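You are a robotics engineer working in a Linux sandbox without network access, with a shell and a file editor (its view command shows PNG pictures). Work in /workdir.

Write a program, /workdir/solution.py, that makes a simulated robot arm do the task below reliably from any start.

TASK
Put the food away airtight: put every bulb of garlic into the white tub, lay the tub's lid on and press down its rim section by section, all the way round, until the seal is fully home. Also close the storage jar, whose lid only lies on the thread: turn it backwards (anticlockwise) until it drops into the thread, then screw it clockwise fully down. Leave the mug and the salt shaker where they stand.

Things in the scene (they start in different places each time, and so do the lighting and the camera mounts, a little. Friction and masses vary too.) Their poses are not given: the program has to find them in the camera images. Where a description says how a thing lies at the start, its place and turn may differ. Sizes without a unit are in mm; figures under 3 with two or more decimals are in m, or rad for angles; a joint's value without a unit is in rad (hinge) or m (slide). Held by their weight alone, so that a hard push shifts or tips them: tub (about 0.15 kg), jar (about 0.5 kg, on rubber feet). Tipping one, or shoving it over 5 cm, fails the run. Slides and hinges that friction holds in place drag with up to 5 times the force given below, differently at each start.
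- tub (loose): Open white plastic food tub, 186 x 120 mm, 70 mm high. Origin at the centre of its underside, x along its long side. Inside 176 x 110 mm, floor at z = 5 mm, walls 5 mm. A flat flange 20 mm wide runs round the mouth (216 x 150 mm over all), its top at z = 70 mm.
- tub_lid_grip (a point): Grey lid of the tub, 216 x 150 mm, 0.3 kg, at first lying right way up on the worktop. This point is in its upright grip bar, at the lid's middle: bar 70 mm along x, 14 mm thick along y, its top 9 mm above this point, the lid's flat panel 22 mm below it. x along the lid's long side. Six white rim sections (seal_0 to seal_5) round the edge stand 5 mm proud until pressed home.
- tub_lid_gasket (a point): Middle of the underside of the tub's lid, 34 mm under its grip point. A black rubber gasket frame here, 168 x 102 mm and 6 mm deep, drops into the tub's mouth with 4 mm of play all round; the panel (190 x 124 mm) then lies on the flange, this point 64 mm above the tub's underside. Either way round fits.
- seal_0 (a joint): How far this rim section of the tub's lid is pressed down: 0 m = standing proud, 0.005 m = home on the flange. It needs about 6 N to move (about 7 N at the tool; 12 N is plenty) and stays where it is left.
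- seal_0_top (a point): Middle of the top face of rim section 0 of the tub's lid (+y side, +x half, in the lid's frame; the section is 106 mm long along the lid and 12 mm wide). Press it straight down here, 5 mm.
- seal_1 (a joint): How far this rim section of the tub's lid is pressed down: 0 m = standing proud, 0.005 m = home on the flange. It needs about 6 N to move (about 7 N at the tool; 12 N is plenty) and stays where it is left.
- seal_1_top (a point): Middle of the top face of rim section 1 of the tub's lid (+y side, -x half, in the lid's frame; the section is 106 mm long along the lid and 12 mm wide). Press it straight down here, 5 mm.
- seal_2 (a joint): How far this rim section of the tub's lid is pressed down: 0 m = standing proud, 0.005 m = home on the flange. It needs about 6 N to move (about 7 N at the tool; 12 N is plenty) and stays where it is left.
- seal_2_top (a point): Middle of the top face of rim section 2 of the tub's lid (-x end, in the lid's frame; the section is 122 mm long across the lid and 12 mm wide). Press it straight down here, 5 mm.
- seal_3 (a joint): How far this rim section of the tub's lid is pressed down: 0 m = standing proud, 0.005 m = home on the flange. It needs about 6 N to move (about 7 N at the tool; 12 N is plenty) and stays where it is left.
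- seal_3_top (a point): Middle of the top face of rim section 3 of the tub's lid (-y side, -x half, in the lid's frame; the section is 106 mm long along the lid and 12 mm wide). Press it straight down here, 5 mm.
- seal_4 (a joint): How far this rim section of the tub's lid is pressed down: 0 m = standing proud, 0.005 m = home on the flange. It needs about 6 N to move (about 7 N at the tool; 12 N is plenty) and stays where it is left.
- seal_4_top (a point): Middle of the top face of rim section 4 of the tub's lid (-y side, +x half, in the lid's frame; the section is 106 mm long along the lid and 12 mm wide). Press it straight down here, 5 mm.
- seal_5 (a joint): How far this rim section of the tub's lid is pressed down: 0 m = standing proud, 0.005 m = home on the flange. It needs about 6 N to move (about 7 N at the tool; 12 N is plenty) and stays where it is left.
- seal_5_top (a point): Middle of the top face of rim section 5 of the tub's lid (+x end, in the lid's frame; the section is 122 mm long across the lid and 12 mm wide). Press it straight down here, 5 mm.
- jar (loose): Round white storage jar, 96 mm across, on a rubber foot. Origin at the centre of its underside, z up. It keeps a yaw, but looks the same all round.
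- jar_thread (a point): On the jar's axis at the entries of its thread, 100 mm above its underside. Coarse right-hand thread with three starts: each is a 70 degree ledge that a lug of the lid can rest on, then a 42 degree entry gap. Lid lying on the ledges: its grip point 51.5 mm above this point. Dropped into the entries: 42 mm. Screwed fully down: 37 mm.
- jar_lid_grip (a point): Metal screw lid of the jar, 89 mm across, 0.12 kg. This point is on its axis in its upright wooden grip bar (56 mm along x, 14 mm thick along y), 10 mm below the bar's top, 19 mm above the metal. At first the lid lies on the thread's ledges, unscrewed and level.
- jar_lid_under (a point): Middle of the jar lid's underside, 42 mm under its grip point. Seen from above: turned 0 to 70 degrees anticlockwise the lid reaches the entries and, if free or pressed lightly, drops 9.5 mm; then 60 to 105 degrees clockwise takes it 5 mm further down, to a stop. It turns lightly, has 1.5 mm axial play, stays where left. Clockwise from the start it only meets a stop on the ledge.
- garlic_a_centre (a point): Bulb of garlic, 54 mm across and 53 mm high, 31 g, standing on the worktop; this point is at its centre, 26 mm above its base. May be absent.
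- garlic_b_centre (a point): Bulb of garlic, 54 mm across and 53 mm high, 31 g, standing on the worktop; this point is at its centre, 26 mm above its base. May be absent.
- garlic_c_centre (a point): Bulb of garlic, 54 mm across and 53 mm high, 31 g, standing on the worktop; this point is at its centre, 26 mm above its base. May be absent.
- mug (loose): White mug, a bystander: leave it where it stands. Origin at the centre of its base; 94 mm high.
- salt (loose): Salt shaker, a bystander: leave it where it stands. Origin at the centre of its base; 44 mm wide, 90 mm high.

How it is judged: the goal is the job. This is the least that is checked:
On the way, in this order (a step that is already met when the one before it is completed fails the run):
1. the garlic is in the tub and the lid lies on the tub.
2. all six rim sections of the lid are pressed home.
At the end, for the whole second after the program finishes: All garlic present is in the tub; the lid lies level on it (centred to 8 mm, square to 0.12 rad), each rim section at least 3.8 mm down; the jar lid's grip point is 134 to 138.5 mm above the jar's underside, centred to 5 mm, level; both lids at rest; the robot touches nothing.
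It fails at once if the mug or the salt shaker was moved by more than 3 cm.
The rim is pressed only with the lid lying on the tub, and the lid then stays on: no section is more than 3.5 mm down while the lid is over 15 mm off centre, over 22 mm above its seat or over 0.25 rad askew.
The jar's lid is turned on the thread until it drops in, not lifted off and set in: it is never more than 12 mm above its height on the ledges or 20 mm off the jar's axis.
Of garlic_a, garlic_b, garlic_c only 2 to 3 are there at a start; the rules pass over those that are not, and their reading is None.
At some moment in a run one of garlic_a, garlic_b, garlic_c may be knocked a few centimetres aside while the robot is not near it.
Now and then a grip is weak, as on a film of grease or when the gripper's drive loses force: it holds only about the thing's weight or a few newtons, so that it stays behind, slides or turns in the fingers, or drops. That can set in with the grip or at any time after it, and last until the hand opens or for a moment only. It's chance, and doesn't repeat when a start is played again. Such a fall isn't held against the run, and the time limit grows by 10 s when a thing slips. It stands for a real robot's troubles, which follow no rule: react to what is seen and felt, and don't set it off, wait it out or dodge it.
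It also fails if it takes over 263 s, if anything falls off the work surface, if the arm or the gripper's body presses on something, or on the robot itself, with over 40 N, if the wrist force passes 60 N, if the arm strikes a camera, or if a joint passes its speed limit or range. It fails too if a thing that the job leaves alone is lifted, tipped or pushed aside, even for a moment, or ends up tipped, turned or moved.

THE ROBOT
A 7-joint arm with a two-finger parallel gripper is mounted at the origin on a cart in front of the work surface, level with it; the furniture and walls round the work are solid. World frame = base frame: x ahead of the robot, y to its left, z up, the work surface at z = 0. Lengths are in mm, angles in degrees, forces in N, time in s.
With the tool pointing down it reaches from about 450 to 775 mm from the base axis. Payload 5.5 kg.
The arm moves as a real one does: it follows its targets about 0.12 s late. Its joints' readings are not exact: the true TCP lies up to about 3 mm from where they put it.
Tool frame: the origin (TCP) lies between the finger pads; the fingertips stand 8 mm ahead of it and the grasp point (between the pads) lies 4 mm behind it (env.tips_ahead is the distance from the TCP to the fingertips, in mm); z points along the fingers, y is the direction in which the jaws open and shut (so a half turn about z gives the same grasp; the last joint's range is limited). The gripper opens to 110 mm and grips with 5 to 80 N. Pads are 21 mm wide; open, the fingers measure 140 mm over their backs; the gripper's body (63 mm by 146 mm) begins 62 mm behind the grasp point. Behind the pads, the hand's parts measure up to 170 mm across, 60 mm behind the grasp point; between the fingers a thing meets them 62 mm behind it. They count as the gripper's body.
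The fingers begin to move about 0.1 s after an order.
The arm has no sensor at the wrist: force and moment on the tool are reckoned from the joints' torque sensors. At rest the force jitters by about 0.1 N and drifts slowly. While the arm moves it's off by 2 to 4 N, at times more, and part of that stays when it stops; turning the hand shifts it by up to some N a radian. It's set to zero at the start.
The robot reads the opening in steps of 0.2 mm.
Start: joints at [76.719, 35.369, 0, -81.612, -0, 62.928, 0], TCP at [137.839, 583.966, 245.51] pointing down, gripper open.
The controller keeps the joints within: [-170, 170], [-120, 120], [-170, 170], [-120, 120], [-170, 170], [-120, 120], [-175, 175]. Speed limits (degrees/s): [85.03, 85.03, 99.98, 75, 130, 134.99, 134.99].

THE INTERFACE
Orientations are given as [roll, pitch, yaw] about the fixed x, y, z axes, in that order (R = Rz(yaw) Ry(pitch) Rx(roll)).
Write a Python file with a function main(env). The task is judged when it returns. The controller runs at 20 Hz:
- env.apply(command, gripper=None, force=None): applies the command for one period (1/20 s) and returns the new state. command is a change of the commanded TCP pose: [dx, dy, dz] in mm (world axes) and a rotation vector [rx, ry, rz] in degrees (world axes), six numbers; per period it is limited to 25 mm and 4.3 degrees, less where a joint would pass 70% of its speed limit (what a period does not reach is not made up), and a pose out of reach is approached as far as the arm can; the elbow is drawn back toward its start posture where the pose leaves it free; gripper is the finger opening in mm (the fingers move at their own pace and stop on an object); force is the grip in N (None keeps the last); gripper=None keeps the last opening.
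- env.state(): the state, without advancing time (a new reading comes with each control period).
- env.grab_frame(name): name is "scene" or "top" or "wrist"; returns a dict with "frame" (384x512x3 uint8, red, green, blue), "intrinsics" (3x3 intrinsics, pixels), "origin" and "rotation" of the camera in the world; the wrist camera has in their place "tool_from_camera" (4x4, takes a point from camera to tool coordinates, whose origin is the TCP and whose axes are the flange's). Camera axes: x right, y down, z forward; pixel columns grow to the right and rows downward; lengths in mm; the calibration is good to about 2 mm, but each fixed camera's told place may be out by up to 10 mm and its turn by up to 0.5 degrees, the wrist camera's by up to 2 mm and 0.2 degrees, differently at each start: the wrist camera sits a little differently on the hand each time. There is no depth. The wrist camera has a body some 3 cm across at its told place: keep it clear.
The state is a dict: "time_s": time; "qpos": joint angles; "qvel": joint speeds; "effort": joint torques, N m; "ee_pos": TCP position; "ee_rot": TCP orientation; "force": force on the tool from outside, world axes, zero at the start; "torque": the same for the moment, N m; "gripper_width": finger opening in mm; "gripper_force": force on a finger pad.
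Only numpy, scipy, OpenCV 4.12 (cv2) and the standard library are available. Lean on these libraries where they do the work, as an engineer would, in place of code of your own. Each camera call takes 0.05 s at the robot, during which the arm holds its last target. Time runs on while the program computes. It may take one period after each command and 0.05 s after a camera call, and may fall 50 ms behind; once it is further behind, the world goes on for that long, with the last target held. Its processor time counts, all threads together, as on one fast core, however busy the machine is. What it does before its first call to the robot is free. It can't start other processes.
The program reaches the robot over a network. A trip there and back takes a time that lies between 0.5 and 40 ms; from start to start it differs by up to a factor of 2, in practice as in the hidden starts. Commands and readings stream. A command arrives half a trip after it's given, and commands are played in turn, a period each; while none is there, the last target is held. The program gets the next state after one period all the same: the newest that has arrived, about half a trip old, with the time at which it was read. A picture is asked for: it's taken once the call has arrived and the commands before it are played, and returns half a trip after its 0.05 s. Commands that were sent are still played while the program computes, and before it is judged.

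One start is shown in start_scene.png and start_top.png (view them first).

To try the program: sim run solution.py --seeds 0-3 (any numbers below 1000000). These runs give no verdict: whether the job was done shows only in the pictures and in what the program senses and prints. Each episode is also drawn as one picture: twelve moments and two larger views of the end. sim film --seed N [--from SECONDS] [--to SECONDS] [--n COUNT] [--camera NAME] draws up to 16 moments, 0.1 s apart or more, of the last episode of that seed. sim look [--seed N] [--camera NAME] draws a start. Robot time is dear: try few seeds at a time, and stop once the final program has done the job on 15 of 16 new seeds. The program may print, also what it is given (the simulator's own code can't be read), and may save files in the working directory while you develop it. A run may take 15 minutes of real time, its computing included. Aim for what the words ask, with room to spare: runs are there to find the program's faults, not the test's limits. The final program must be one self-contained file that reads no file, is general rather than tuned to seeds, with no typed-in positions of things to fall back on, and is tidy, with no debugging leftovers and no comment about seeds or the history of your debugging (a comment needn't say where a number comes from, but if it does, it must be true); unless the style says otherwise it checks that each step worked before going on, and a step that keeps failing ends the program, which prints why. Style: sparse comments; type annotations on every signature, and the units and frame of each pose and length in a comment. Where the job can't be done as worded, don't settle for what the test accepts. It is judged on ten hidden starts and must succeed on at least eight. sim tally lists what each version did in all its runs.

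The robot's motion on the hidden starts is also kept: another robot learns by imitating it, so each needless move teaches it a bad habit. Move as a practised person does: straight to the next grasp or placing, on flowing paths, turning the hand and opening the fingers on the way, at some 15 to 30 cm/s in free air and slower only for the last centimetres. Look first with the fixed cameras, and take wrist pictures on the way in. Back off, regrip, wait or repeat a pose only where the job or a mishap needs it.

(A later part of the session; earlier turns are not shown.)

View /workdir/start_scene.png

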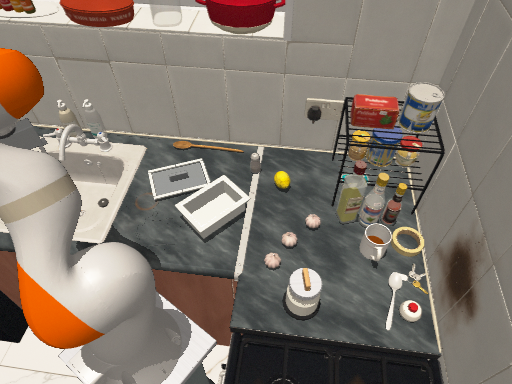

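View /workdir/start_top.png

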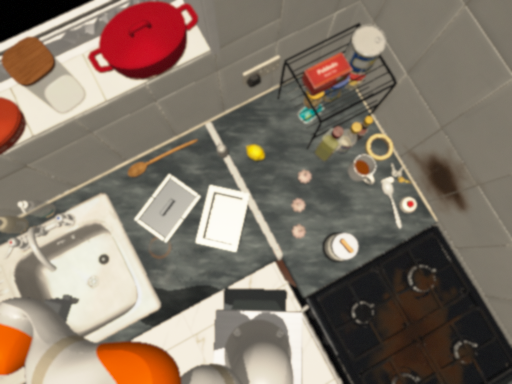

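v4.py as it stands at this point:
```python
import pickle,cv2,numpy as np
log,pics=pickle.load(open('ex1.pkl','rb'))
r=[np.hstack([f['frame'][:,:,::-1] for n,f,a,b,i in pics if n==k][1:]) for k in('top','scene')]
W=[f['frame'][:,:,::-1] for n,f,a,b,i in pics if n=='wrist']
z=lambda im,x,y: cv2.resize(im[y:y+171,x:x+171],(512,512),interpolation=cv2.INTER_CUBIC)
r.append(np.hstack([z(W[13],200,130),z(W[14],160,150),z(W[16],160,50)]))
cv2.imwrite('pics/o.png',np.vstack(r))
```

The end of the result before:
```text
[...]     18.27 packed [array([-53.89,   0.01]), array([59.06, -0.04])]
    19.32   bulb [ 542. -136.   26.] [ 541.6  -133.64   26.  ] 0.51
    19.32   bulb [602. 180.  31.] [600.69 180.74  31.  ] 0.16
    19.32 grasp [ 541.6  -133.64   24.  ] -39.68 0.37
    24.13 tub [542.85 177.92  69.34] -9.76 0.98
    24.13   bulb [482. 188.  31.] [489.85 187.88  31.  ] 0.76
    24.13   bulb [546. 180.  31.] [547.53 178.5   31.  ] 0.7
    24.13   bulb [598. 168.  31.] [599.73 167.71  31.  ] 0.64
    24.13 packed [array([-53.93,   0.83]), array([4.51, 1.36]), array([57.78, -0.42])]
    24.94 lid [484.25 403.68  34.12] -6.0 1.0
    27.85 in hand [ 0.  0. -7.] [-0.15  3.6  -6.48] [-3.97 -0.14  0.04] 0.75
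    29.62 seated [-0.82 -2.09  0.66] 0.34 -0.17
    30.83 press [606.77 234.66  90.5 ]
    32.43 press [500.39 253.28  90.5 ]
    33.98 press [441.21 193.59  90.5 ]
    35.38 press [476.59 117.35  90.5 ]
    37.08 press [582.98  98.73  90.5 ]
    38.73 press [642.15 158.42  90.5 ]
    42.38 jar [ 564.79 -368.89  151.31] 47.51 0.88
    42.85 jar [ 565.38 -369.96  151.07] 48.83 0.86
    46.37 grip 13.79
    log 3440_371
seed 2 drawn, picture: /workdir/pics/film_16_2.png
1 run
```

View /workdir/pics/film_16_2.png

```bash
cd /workdir; cat > show.py <<'E'
import pickle,cv2,numpy as np,sys
np.set_printoptions(suppress=True,linewidth=200,precision=1)
log,pics,marks=pickle.load(open(f'd/r{sys.argv[1]}.pkl','rb'))
if len(sys.argv)==2 or sys.argv[2]=='p':
    ims=[]
    t0,t1=(float(sys.argv[3]),float(sys.argv[4])) if len(sys.argv)>2 else (0.2,999)
    for n,f,a,b,i in pics:
        if t0<=a['time_s']<=t1:
            im=f['frame'][:,:,::-1].copy();cv2.putText(im,'%.1f'%b['time_s'],(5,375),0,0.7,(0,255,255),2);ims.append(im)
    while len(ims)%4: ims.append(ims[0]*0)
    cv2.imwrite('pics/o.png',np.vstack([np.hstack(ims[i:i+4]) for i in range(0,len(ims),4)]))
else:
    k=int(sys.argv[4]) if len(sys.argv)>4 else 1
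    for c,d,g,s in log[::k]:
        if float(sys.argv[2])<=s['time_s']<=float(sys.argv[3]):
            print('%.2f'%s['time_s'],'cz %.2f'%c[2],s['ee_pos'][:2],'z %.2f'%s['ee_pos'][2],'h %.1f'%((s['ee_rot'][2])%360-180),s['force'],'tz %.3f'%s['torque'][2],'e7 %.3f'%s['effort'][6],'w %.1f %.1f'%(s['gripper_width'],s['gripper_force']))
E
python3 show.py 3440_371; python3 show.py 3440_371 3.7 5.2; echo; python3 show.py 3440_371 27.8 33.5
```

```bash
cd /workdir; python3 show.py 3440_371 44.5 57
```

View /workdir/pics/o.png

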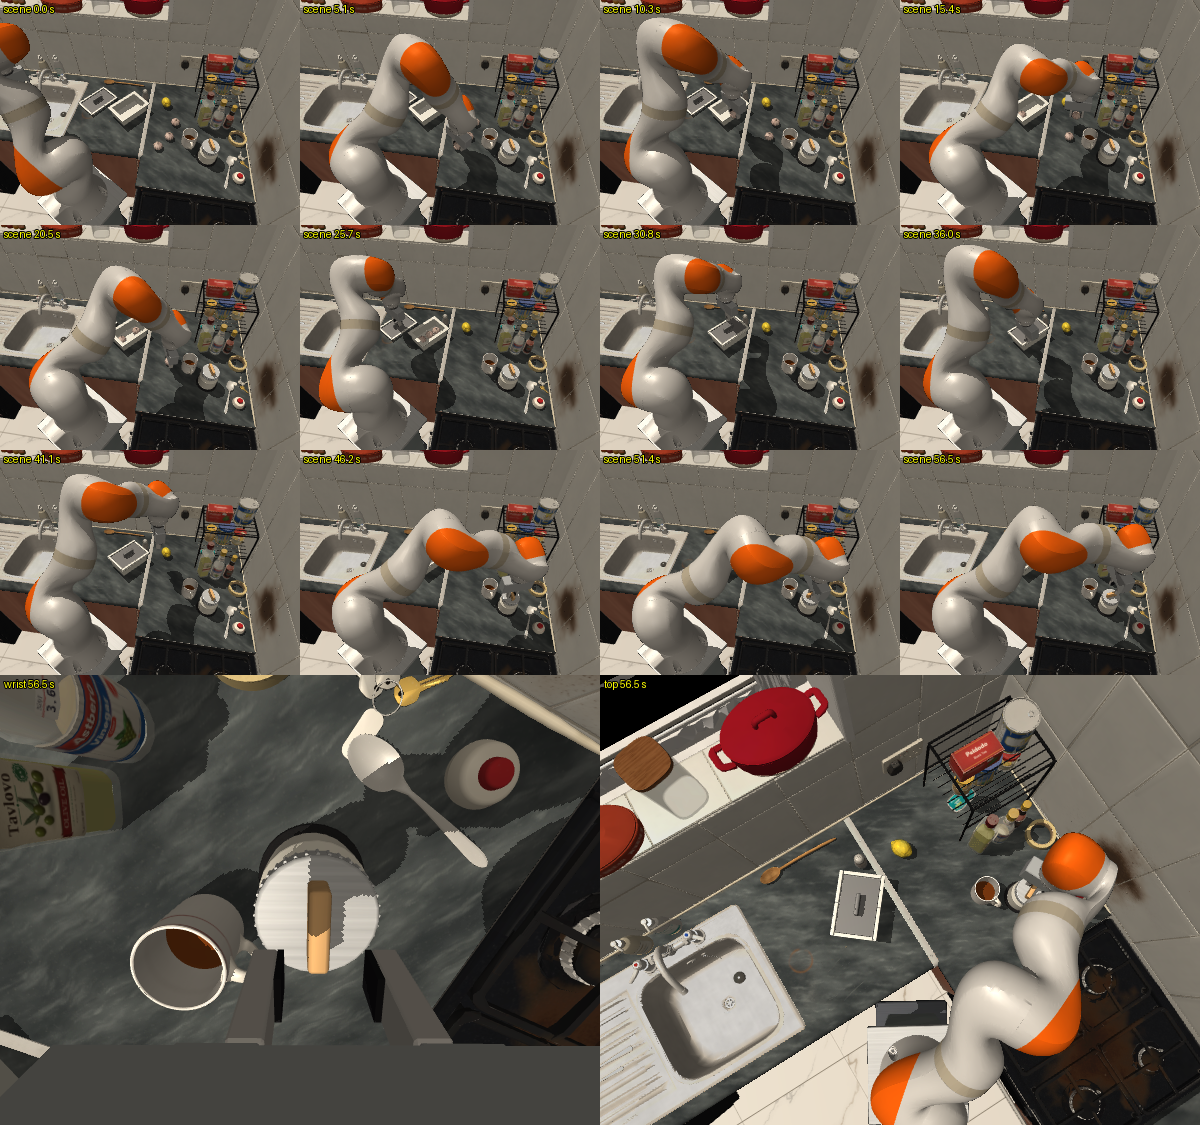

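```text
3.73 cz 151.64 [464.3 -33.1] z 156.99 h -7.2 [-2.4 -0.7 -0.1] tz 0.171 e7 0.061 w 76.0 0.0
3.78 cz 149.01 [462.4 -45.8] z 154.66 h -7.5 [-1.9 -0.1  0.6] tz 0.124 e7 0.121 w 76.0 0.0
3.89 cz 145.47 [458.8 -68.7] z 150.26 h -8.2 [-2.2 -2.5  0.1] tz 0.114 e7 0.004 w 76.0 0.0
3.94 cz 139.96 [457.8 -75.7] z 148.48 h -8.4 [-1.7  1.8  1.3] tz 0.144 e7 -0.453 w 76.0 0.0
3.99 cz 132.58 [456.7 -84.6] z 145.24 h -8.7 [-1.6 -0.7  2. ] tz 0.115 e7 -0.104 w 76.0 0.0
4.04 cz 123.15 [455.4 -94. ] z 140.32 h -9.0 [-0.8 -2.7  2.7] tz 0.032 e7 0.006 w 76.0 0.0
4.09 cz 111.48 [ 454.2 -102.4] z 133.48 h -9.3 [-1.7 -2.6  3.3] tz 0.099 e7 0.217 w 76.0 0.0
4.14 cz 98.83 [ 453.3 -109.4] z 124.58 h -9.5 [-2.6 -3.8  2.4] tz 0.119 e7 0.571 w 76.0 0.0
4.19 cz 86.06 [ 452.5 -114.8] z 113.89 h -9.7 [-2.7 -2.3  2.4] tz 0.157 e7 0.714 w 76.0 0.0
4.24 cz 74.67 [ 452.  -118.3] z 102.06 h -9.8 [-2.4 -2.6  0.9] tz 0.140 e7 0.490 w 76.0 0.0
4.29 cz 65.04 [ 451.6 -120.2] z 90.06 h -9.8 [-2.2 -2.  -0.7] tz 0.146 e7 0.363 w 76.0 0.0
4.34 cz 57.15 [ 451.3 -121.1] z 78.83 h -9.8 [-1.2 -1.3 -0.4] tz 0.086 e7 0.423 w 76.0 0.0
4.39 cz 51.01 [ 451.2 -121.4] z 68.93 h -9.9 [-0.8 -1.5 -0.4] tz 0.032 e7 0.367 w 76.0 0.0
4.44 cz 46.35 [ 451.1 -121.5] z 60.62 h -9.9 [-1.8 -0.3 -0.4] tz 0.126 e7 0.238 w 76.0 0.0
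4.49 cz 41.85 [ 451.  -121.6] z 53.90 h -9.9 [-1.6 -0.1 -1.4] tz 0.118 e7 0.120 w 76.0 0.0
4.54 cz 37.35 [ 451.  -121.6] z 48.37 h -9.9 [-2.4 -1.6  1.7] tz 0.151 e7 0.149 w 76.0 0.0
4.59 cz 32.85 [ 451.  -121.6] z 43.45 h -9.9 [-2.2 -0.8  0.8] tz 0.130 e7 0.285 w 76.0 0.0
4.64 cz 28.44 [ 451.1 -121.6] z 38.79 h -9.9 [-1.5 -1.7  0.5] tz 0.072 e7 0.129 w 76.0 0.0
4.69 cz 25.39 [ 451.1 -121.6] z 34.27 h -9.9 [-2.  -2.5  1. ] tz 0.125 e7 0.082 w 76.0 0.0
4.74 cz 24.18 [ 451.  -121.6] z 30.21 h -9.9 [-1.  -1.1 -0.8] tz 0.056 e7 0.221 w 76.0 0.0
4.79 cz 24.00 [ 451.  -121.6] z 27.20 h -9.9 [-0.7 -1.6 -1.2] tz 0.018 e7 0.107 w 76.0 0.0
4.84 cz 24.00 [ 450.9 -121.6] z 25.40 h -9.9 [-1.3 -1.2 -0.5] tz 0.062 e7 0.030 w 76.0 0.0
4.89 cz 24.00 [ 451.  -121.6] z 24.56 h -9.9 [-0.9 -1.7  0.1] tz 0.033 e7 0.019 w 76.0 0.0
4.94 cz 24.00 [ 451.  -121.6] z 24.22 h -9.9 [-1.1 -1.8  0.5] tz 0.043 e7 0.195 w 69.2 0.0
4.99 cz 24.00 [ 451.  -121.6] z 24.08 h -9.9 [-1.  -2.2  0.4] tz 0.044 e7 0.210 w 53.0 0.0
5.04 cz 24.00 [ 451.  -121.6] z 24.04 h -9.9 [-1.7 -1.1  2.9] tz 0.060 e7 -0.006 w 50.6 15.0
5.09 cz 24.00 [ 451.  -121.6] z 24.04 h -9.9 [-1.7 -1.   3.4] tz 0.055 e7 -0.062 w 50.6 15.0
5.14 cz 24.90 [ 451.  -121.6] z 24.05 h -9.9 [-1.4 -1.1  2.4] tz 0.046 e7 -0.025 w 50.6 15.0
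5.19 cz 27.50 [ 451.  -121.6] z 24.30 h -9.9 [-1.1 -1.5 -0.3] tz 0.056 e7 0.110 w 50.3 11.2

27.80 cz 144.73 [529.3 230.6] z 144.85 h -8.9 [-2.  -0.  -4.3] tz 0.141 e7 0.137 w 13.8 40.0
27.85 cz 142.63 [532.  219.9] z 144.76 h -9.1 [-2.5 -1.9 -4.2] tz 0.155 e7 0.168 w 13.8 40.0
27.97 cz 134.81 [537.  200.4] z 142.98 h -9.4 [-0.4 -2.2 -2.2] tz 0.072 e7 -0.740 w 13.8 40.0
28.02 cz 126.01 [538.1 196.5] z 140.51 h -9.4 [-1.   2.1 -0.6] tz 0.063 e7 -1.129 w 13.8 40.0
28.07 cz 118.08 [539.2 191.7] z 135.01 h -9.5 [-1.2 -0.7 -1.8] tz 0.066 e7 -0.071 w 13.8 40.0
28.12 cz 111.40 [540.1 186.5] z 127.79 h -9.6 [-1.3 -2.6 -3.9] tz 0.093 e7 0.593 w 13.8 40.0
28.17 cz 106.20 [540.8 182.2] z 120.43 h -9.7 [-2.7 -2.5 -4.8] tz 0.199 e7 0.912 w 13.8 40.0
28.22 cz 102.70 [541.2 179.1] z 113.83 h -9.7 [-2.7 -3.5 -5.4] tz 0.185 e7 0.896 w 13.8 40.0
28.27 cz 100.79 [541.5 177.2] z 108.46 h -9.8 [-2.4 -3.3 -5.8] tz 0.127 e7 0.680 w 13.8 40.0
28.32 cz 99.80 [541.7 176.2] z 104.58 h -9.8 [-2.2 -2.4 -6.2] tz 0.130 e7 0.482 w 13.8 40.0
28.37 cz 98.81 [541.7 175.6] z 102.00 h -9.8 [-1.5 -2.5 -4.5] tz 0.096 e7 0.283 w 13.8 40.0
28.42 cz 97.82 [541.8 175.4] z 100.35 h -9.8 [-2.4 -1.8 -4.1] tz 0.143 e7 0.235 w 13.8 40.0
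28.47 cz 96.82 [541.9 175.3] z 99.11 h -9.8 [-1.3 -1.8 -4.4] tz 0.056 e7 0.118 w 13.8 40.0
28.52 cz 95.82 [541.9 175.1] z 98.02 h -9.8 [-1.2 -2.4 -4.3] tz 0.050 e7 0.088 w 13.8 40.0
28.57 cz 94.82 [542.  175.1] z 96.99 h -9.8 [-1.2 -2.5 -4.3] tz 0.040 e7 0.060 w 13.8 40.0
28.62 cz 93.82 [542. 175.] z 95.98 h -9.8 [-1.6 -1.8 -4. ] tz 0.086 e7 0.085 w 13.8 40.0
28.67 cz 92.83 [542.  174.9] z 94.99 h -9.8 [-2.1 -1.6  1.6] tz 0.023 e7 0.021 w 13.8 40.0
28.72 cz 92.18 [542.1 175. ] z 94.23 h -9.8 [-3.7 -1.9 14.6] tz 0.040 e7 0.047 w 13.8 40.4
28.77 cz 94.23 [542.2 175. ] z 93.54 h -9.8 [-4.3 -1.  15.1] tz 0.082 e7 0.074 w 14.0 40.7
28.82 cz 94.23 [542.1 175. ] z 93.52 h -9.8 [-3.6 -1.  14. ] tz 0.054 e7 0.022 w 14.0 40.5
28.87 cz 94.23 [542.2 175.1] z 93.99 h -9.8 [-3.2 -0.5 11.5] tz 0.006 e7 -0.042 w 14.0 40.2
28.92 cz 94.23 [542.2 175.1] z 94.25 h -9.8 [-3.3 -0.6  8.7] tz 0.022 e7 0.015 w 13.8 40.1
28.97 cz 94.23 [542.2 175.1] z 94.34 h -9.8 [-3.  -0.8  7.4] tz 0.033 e7 0.038 w 13.8 40.1
29.02 cz 94.23 [542.2 175. ] z 94.30 h -9.8 [-1.3 -1.7  0.6] tz 0.059 e7 0.101 w 20.8 0.0
29.07 cz 94.23 [542.1 175. ] z 94.25 h -9.8 [-1.2 -1.8  0.6] tz 0.044 e7 0.071 w 32.7 0.0
29.12 cz 94.23 [542.1 175. ] z 94.23 h -9.8 [-1.  -1.9  0.5] tz 0.040 e7 0.009 w 37.5 0.0
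29.17 cz 95.11 [542.1 175. ] z 94.24 h -9.8 [-1.2 -1.9  0.5] tz 0.043 e7 0.058 w 39.2 0.0
29.22 cz 97.73 [542.1 175. ] z 94.49 h -9.8 [-1.2 -2.4 -0.3] tz 0.064 e7 0.079 w 39.7 0.0
29.27 cz 102.11 [542. 175.] z 95.55 h -9.8 [-2.  -1.7 -1.5] tz 0.119 e7 0.148 w 39.9 0.0
29.32 cz 108.23 [542. 175.] z 97.92 h -9.8 [-2.2 -1.4 -2.5] tz 0.131 e7 0.174 w 39.9 0.0
29.37 cz 116.05 [542. 175.] z 101.87 h -9.8 [-2.7 -0.7 -1.7] tz 0.188 e7 0.270 w 39.9 0.0
29.42 cz 123.32 [542. 175.] z 107.46 h -9.8 [-2.9 -2.1 -1. ] tz 0.158 e7 0.154 w 39.9 0.0
29.47 cz 128.84 [542.1 175. ] z 114.15 h -9.8 [-1.8 -1.9 -0.1] tz 0.108 e7 0.082 w 39.9 0.0
29.52 cz 132.60 [542.2 175. ] z 120.76 h -9.8 [-3.3 -1.8 -0.1] tz 0.191 e7 0.182 w 39.9 0.0
29.57 cz 134.61 [542.3 175. ] z 126.35 h -9.8 [-2.4 -1.   0. ] tz 0.151 e7 0.124 w 39.9 0.0
29.62 cz 135.00 [542.3 175. ] z 130.46 h -9.8 [-2.4 -1.1  0.5] tz 0.171 e7 0.124 w 39.9 0.0
29.73 cz 135.00 [542.3 175. ] z 134.43 h -9.8 [-2.2 -1.8 -0.2] tz 0.104 e7 0.139 w 39.9 0.0
29.78 cz 135.00 [542.3 175.1] z 134.78 h -9.8 [-3.1 -2.2 -0.5] tz 0.153 e7 0.304 w 39.9 0.0
29.83 cz 135.00 [542.8 175.6] z 134.92 h -9.8 [-3.6 -2.9 -0.6] tz 0.157 e7 0.378 w 33.2 0.0
29.88 cz 135.00 [544.  176.6] z 134.97 h -9.8 [-4.2 -2.9 -1. ] tz 0.226 e7 0.515 w 17.2 0.0
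29.93 cz 135.00 [546.  178.4] z 135.00 h -9.8 [-4.1 -3.3 -0.8] tz 0.167 e7 0.451 w 6.0 0.0
29.98 cz 135.00 [548.8 181. ] z 135.01 h -9.8 [-4.3 -3.8  0.2] tz 0.196 e7 0.488 w 2.2 0.0
30.03 cz 135.00 [552.5 184.4] z 134.99 h -9.8 [-3.5 -3.2 -0.2] tz 0.134 e7 0.415 w 0.7 0.0
30.08 cz 135.00 [557.  188.5] z 135.00 h -9.8 [-3.3 -2.5 -1.1] tz 0.135 e7 0.371 w 0.5 0.0
30.13 cz 135.00 [562.4 193.4] z 135.03 h -9.8 [-2.3 -2.2  0.1] tz 0.101 e7 0.240 w 0.5 0.0
30.18 cz 135.00 [568.3 198.9] z 135.04 h -9.8 [-3.5 -0.8 -0.7] tz 0.229 e7 0.282 w 0.5 0.0
30.23 cz 135.00 [574.5 204.6] z 135.04 h -9.8 [-3.6 -1.8  0.7] tz 0.229 e7 0.189 w 0.5 0.0
30.28 cz 135.00 [580.7 210.4] z 135.03 h -9.8 [-1.9 -1.6 -1.1] tz 0.127 e7 -0.030 w 0.5 0.0
30.33 cz 134.81 [586.6 215.9] z 135.02 h -9.8 [-3.4 -1.1  1.1] tz 0.266 e7 0.081 w 0.5 0.0
30.38 cz 133.52 [591.9 220.8] z 134.94 h -9.8 [-2.  -1.2 -0.3] tz 0.161 e7 -0.065 w 0.5 0.0
30.43 cz 130.97 [596.4 225. ] z 134.50 h -9.8 [-1.4 -1.   0.6] tz 0.119 e7 -0.075 w 0.5 0.0
30.48 cz 126.18 [600.1 228.5] z 133.27 h -9.8 [-2.7 -1.6  1.1] tz 0.216 e7 0.031 w 0.5 0.0
30.53 cz 119.11 [603.  231.2] z 130.72 h -9.8 [-1.6 -1.3  1.2] tz 0.128 e7 -0.115 w 0.5 0.0
30.58 cz 110.94 [605.1 233.1] z 126.34 h -9.8 [-1.  -0.9  2.1] tz 0.115 e7 -0.104 w 0.5 0.0
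30.63 cz 104.01 [606.2 234.1] z 120.19 h -9.8 [-1.9 -1.5  1.3] tz 0.123 e7 -0.024 w 0.5 0.0
30.68 cz 98.82 [606.6 234.5] z 113.19 h -9.8 [-1.6 -0.6 -0.7] tz 0.101 e7 0.052 w 0.5 0.0
30.73 cz 95.38 [606.7 234.6] z 106.68 h -9.8 [-1.6 -1.4 -0.6] tz 0.110 e7 0.061 w 0.5 0.0
30.78 cz 93.73 [606.6 234.6] z 101.26 h -9.8 [-2.5 -0.8 -1.1] tz 0.159 e7 0.131 w 0.5 0.0
30.83 cz 93.50 [606.6 234.6] z 97.41 h -9.8 [-2.2 -1.8 -1.4] tz 0.123 e7 0.098 w 0.5 0.0
30.88 cz 93.23 [606.6 234.6] z 95.16 h -9.8 [-2.2 -2.2 -0.9] tz 0.130 e7 0.142 w 0.5 0.0
30.93 cz 92.83 [606.6 234.6] z 94.06 h -9.8 [-2.3 -2.6  0.4] tz 0.111 e7 0.126 w 0.5 0.0
30.98 cz 92.43 [606.7 234.6] z 93.45 h -9.8 [-2.4 -2.7  0.7] tz 0.113 e7 0.115 w 0.5 0.0
31.03 cz 92.03 [606.7 234.6] z 92.99 h -9.8 [-2.3 -2.3  0.5] tz 0.125 e7 0.122 w 0.5 0.0
31.08 cz 91.63 [606.8 234.6] z 92.57 h -9.8 [-1.8 -2.1  0.9] tz 0.102 e7 0.113 w 0.5 0.0
31.13 cz 91.23 [606.8 234.6] z 92.23 h -9.8 [-5.1 -3.4 12.3] tz 0.114 e7 0.066 w 0.5 5.7
31.18 cz 91.23 [606.8 234.7] z 92.06 h -9.8 [-6.  -3.9 12.4] tz 0.145 e7 0.133 w 0.5 6.0
31.23 cz 91.23 [606.8 234.7] z 91.83 h -9.8 [-5.7 -3.7 12.2] tz 0.098 e7 0.086 w 0.5 6.0
31.28 cz 91.23 [606.8 234.7] z 91.70 h -9.8 [-5.7 -3.7 12.2] tz 0.116 e7 0.094 w 0.5 6.0
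31.33 cz 91.23 [606.8 234.7] z 91.64 h -9.8 [-5.4 -3.8 12.1] tz 0.102 e7 0.077 w 0.5 5.9
31.38 cz 92.14 [606.8 234.7] z 91.64 h -9.8 [-5.3 -3.8 11.9] tz 0.099 e7 0.100 w 0.5 5.8
31.43 cz 94.73 [606.8 234.6] z 91.79 h -9.8 [-2.6 -2.5  0.7] tz 0.104 e7 0.097 w 0.5 0.5
31.48 cz 98.96 [606.6 234.7] z 92.63 h -9.8 [-1.2 -1.9 -1.6] tz 0.077 e7 0.137 w 0.5 0.0
31.53 cz 103.23 [606.2 234.7] z 94.85 h -9.8 [-0.9 -0.9 -2.7] tz 0.120 e7 0.247 w 0.5 0.0
31.58 cz 105.54 [604.9 234.9] z 98.17 h -9.8 [-0.7 -2.  -0.9] tz 0.093 e7 0.253 w 0.5 0.0
31.63 cz 106.47 [602.6 235.3] z 101.59 h -9.8 [-0.7 -0.7  0.4] tz 0.130 e7 0.318 w 0.5 0.0
31.68 cz 106.50 [599. 236.] z 104.11 h -9.8 [-0.9 -1.9  1.4] tz 0.140 e7 0.316 w 0.5 0.0
31.73 cz 106.50 [594.1 236.9] z 105.51 h -9.8 [-0.1 -2.   0.6] tz 0.059 e7 0.249 w 0.5 0.0
31.78 cz 106.50 [587.9 238. ] z 106.12 h -9.8 [-0.1 -1.2  0.3] tz 0.065 e7 0.261 w 0.5 0.0
31.83 cz 106.50 [580.4 239.3] z 106.35 h -9.8 [-0.4 -1.6 -0.9] tz 0.078 e7 0.277 w 0.5 0.0
31.88 cz 106.50 [572.  240.8] z 106.43 h -9.8 [-1.1 -1.6 -0.8] tz 0.096 e7 0.223 w 0.5 0.0
31.93 cz 106.50 [563.  242.5] z 106.47 h -9.8 [-2.  -2.3  0.2] tz 0.127 e7 0.203 w 0.5 0.0
31.98 cz 106.50 [553.7 244.1] z 106.49 h -9.8 [-1.3 -1.2 -1.4] tz 0.077 e7 0.182 w 0.5 0.0
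32.03 cz 106.50 [544.3 245.8] z 106.50 h -9.8 [-2.5 -1.6 -0.3] tz 0.134 e7 0.144 w 0.5 0.0
32.08 cz 106.50 [535.1 247.4] z 106.50 h -9.8 [-2.9 -1.7 -1.5] tz 0.131 e7 0.020 w 0.5 0.0
32.13 cz 106.09 [526.6 248.9] z 106.51 h -9.8 [-2.7 -1.1 -0.3] tz 0.102 e7 0.014 w 0.5 0.0
32.18 cz 104.45 [519.2 250.2] z 106.39 h -9.8 [-2.9 -0.9  0.2] tz 0.091 e7 -0.078 w 0.5 0.0
32.23 cz 101.16 [513.  251.3] z 105.78 h -9.8 [-3.6 -0.8  1.8] tz 0.161 e7 -0.032 w 0.5 0.0
32.28 cz 97.07 [508.1 252.1] z 104.17 h -9.8 [-2.3 -0.6  1. ] tz 0.061 e7 -0.182 w 0.5 0.0
32.33 cz 94.45 [504.4 252.8] z 101.45 h -9.8 [-2.7 -2.1  0.2] tz 0.060 e7 -0.216 w 0.5 0.0
32.38 cz 93.52 [502.2 253.1] z 98.37 h -9.8 [-3.1 -1.9 -0.5] tz 0.087 e7 -0.068 w 0.5 0.0
32.43 cz 93.50 [501.1 253.2] z 95.94 h -9.8 [-4.9 -1.9 -0.5] tz 0.268 e7 0.173 w 0.5 0.0
32.48 cz 93.23 [500.6 253.2] z 94.53 h -9.8 [-4.7 -2.1  0.2] tz 0.272 e7 0.245 w 0.5 0.0
32.53 cz 92.83 [500.5 253.3] z 93.83 h -9.8 [-4.  -2.1  0.5] tz 0.256 e7 0.214 w 0.5 0.0
32.58 cz 92.43 [500.4 253.3] z 93.37 h -9.8 [-4.2 -2.3  0.9] tz 0.242 e7 0.271 w 0.5 0.0
32.63 cz 92.03 [500.4 253.3] z 92.96 h -9.8 [-4.  -2.6  0.9] tz 0.235 e7 0.200 w 0.5 0.0
32.68 cz 91.63 [500.4 253.3] z 92.55 h -9.8 [-3.6 -2.1  0.9] tz 0.235 e7 0.272 w 0.5 0.0
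32.73 cz 91.23 [500.4 253.3] z 92.16 h -9.8 [-3.7 -1.8  0.8] tz 0.234 e7 0.241 w 0.5 0.0
32.78 cz 90.83 [500.4 253.3] z 91.89 h -9.8 [-6.2 -3.4 12.9] tz 0.217 e7 0.211 w 0.5 6.0
32.83 cz 90.83 [500.4 253.3] z 91.60 h -9.8 [-6.3 -3.4 12.9] tz 0.213 e7 0.171 w 0.5 6.0
32.88 cz 90.83 [500.4 253.3] z 91.33 h -9.8 [-6.1 -3.1 12.8] tz 0.203 e7 0.234 w 0.5 6.0
32.93 cz 90.83 [500.4 253.3] z 91.20 h -9.8 [-6.2 -3.1 12.8] tz 0.197 e7 0.230 w 0.5 6.0
32.98 cz 90.83 [500.4 253.3] z 91.14 h -9.8 [-6.  -3.3 13.1] tz 0.215 e7 0.216 w 0.5 5.9
33.03 cz 91.74 [500.4 253.3] z 91.14 h -9.8 [-5.9 -3.2 12.4] tz 0.206 e7 0.200 w 0.5 5.8
33.08 cz 94.33 [500.4 253.2] z 91.30 h -9.8 [-3.2 -1.9  0.2] tz 0.214 e7 0.195 w 0.5 0.0
33.13 cz 98.58 [500.3 253.2] z 92.22 h -9.8 [-3.4 -1.5 -1.7] tz 0.231 e7 0.233 w 0.5 0.0
33.18 cz 102.82 [500. 253.] z 94.50 h -9.8 [-3.1 -1.1 -1.1] tz 0.221 e7 0.119 w 0.5 0.0
33.23 cz 105.21 [499.2 252.1] z 97.82 h -9.8 [-2.  -1.6  0.1] tz 0.152 e7 0.063 w 0.5 0.0
33.28 cz 106.37 [497.7 250.6] z 101.24 h -9.8 [-2.2 -0.2  0.3] tz 0.192 e7 0.084 w 0.5 0.0
33.33 cz 106.50 [495.4 248.3] z 103.82 h -9.8 [-0.9  0.1  0.9] tz 0.116 e7 0.012 w 0.5 0.0
33.38 cz 106.50 [492.3 245.1] z 105.34 h -9.8 [-1.8 -0.7 -0.3] tz 0.151 e7 0.038 w 0.5 0.0
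33.43 cz 106.50 [488.3 241.1] z 106.05 h -9.8 [0.  0.2 0.2] tz 0.053 e7 -0.068 w 0.5 0.0
33.48 cz 106.50 [483.6 236.3] z 106.32 h -9.8 [-1.5  0.1 -1.2] tz 0.145 e7 0.024 w 0.5 0.0
```

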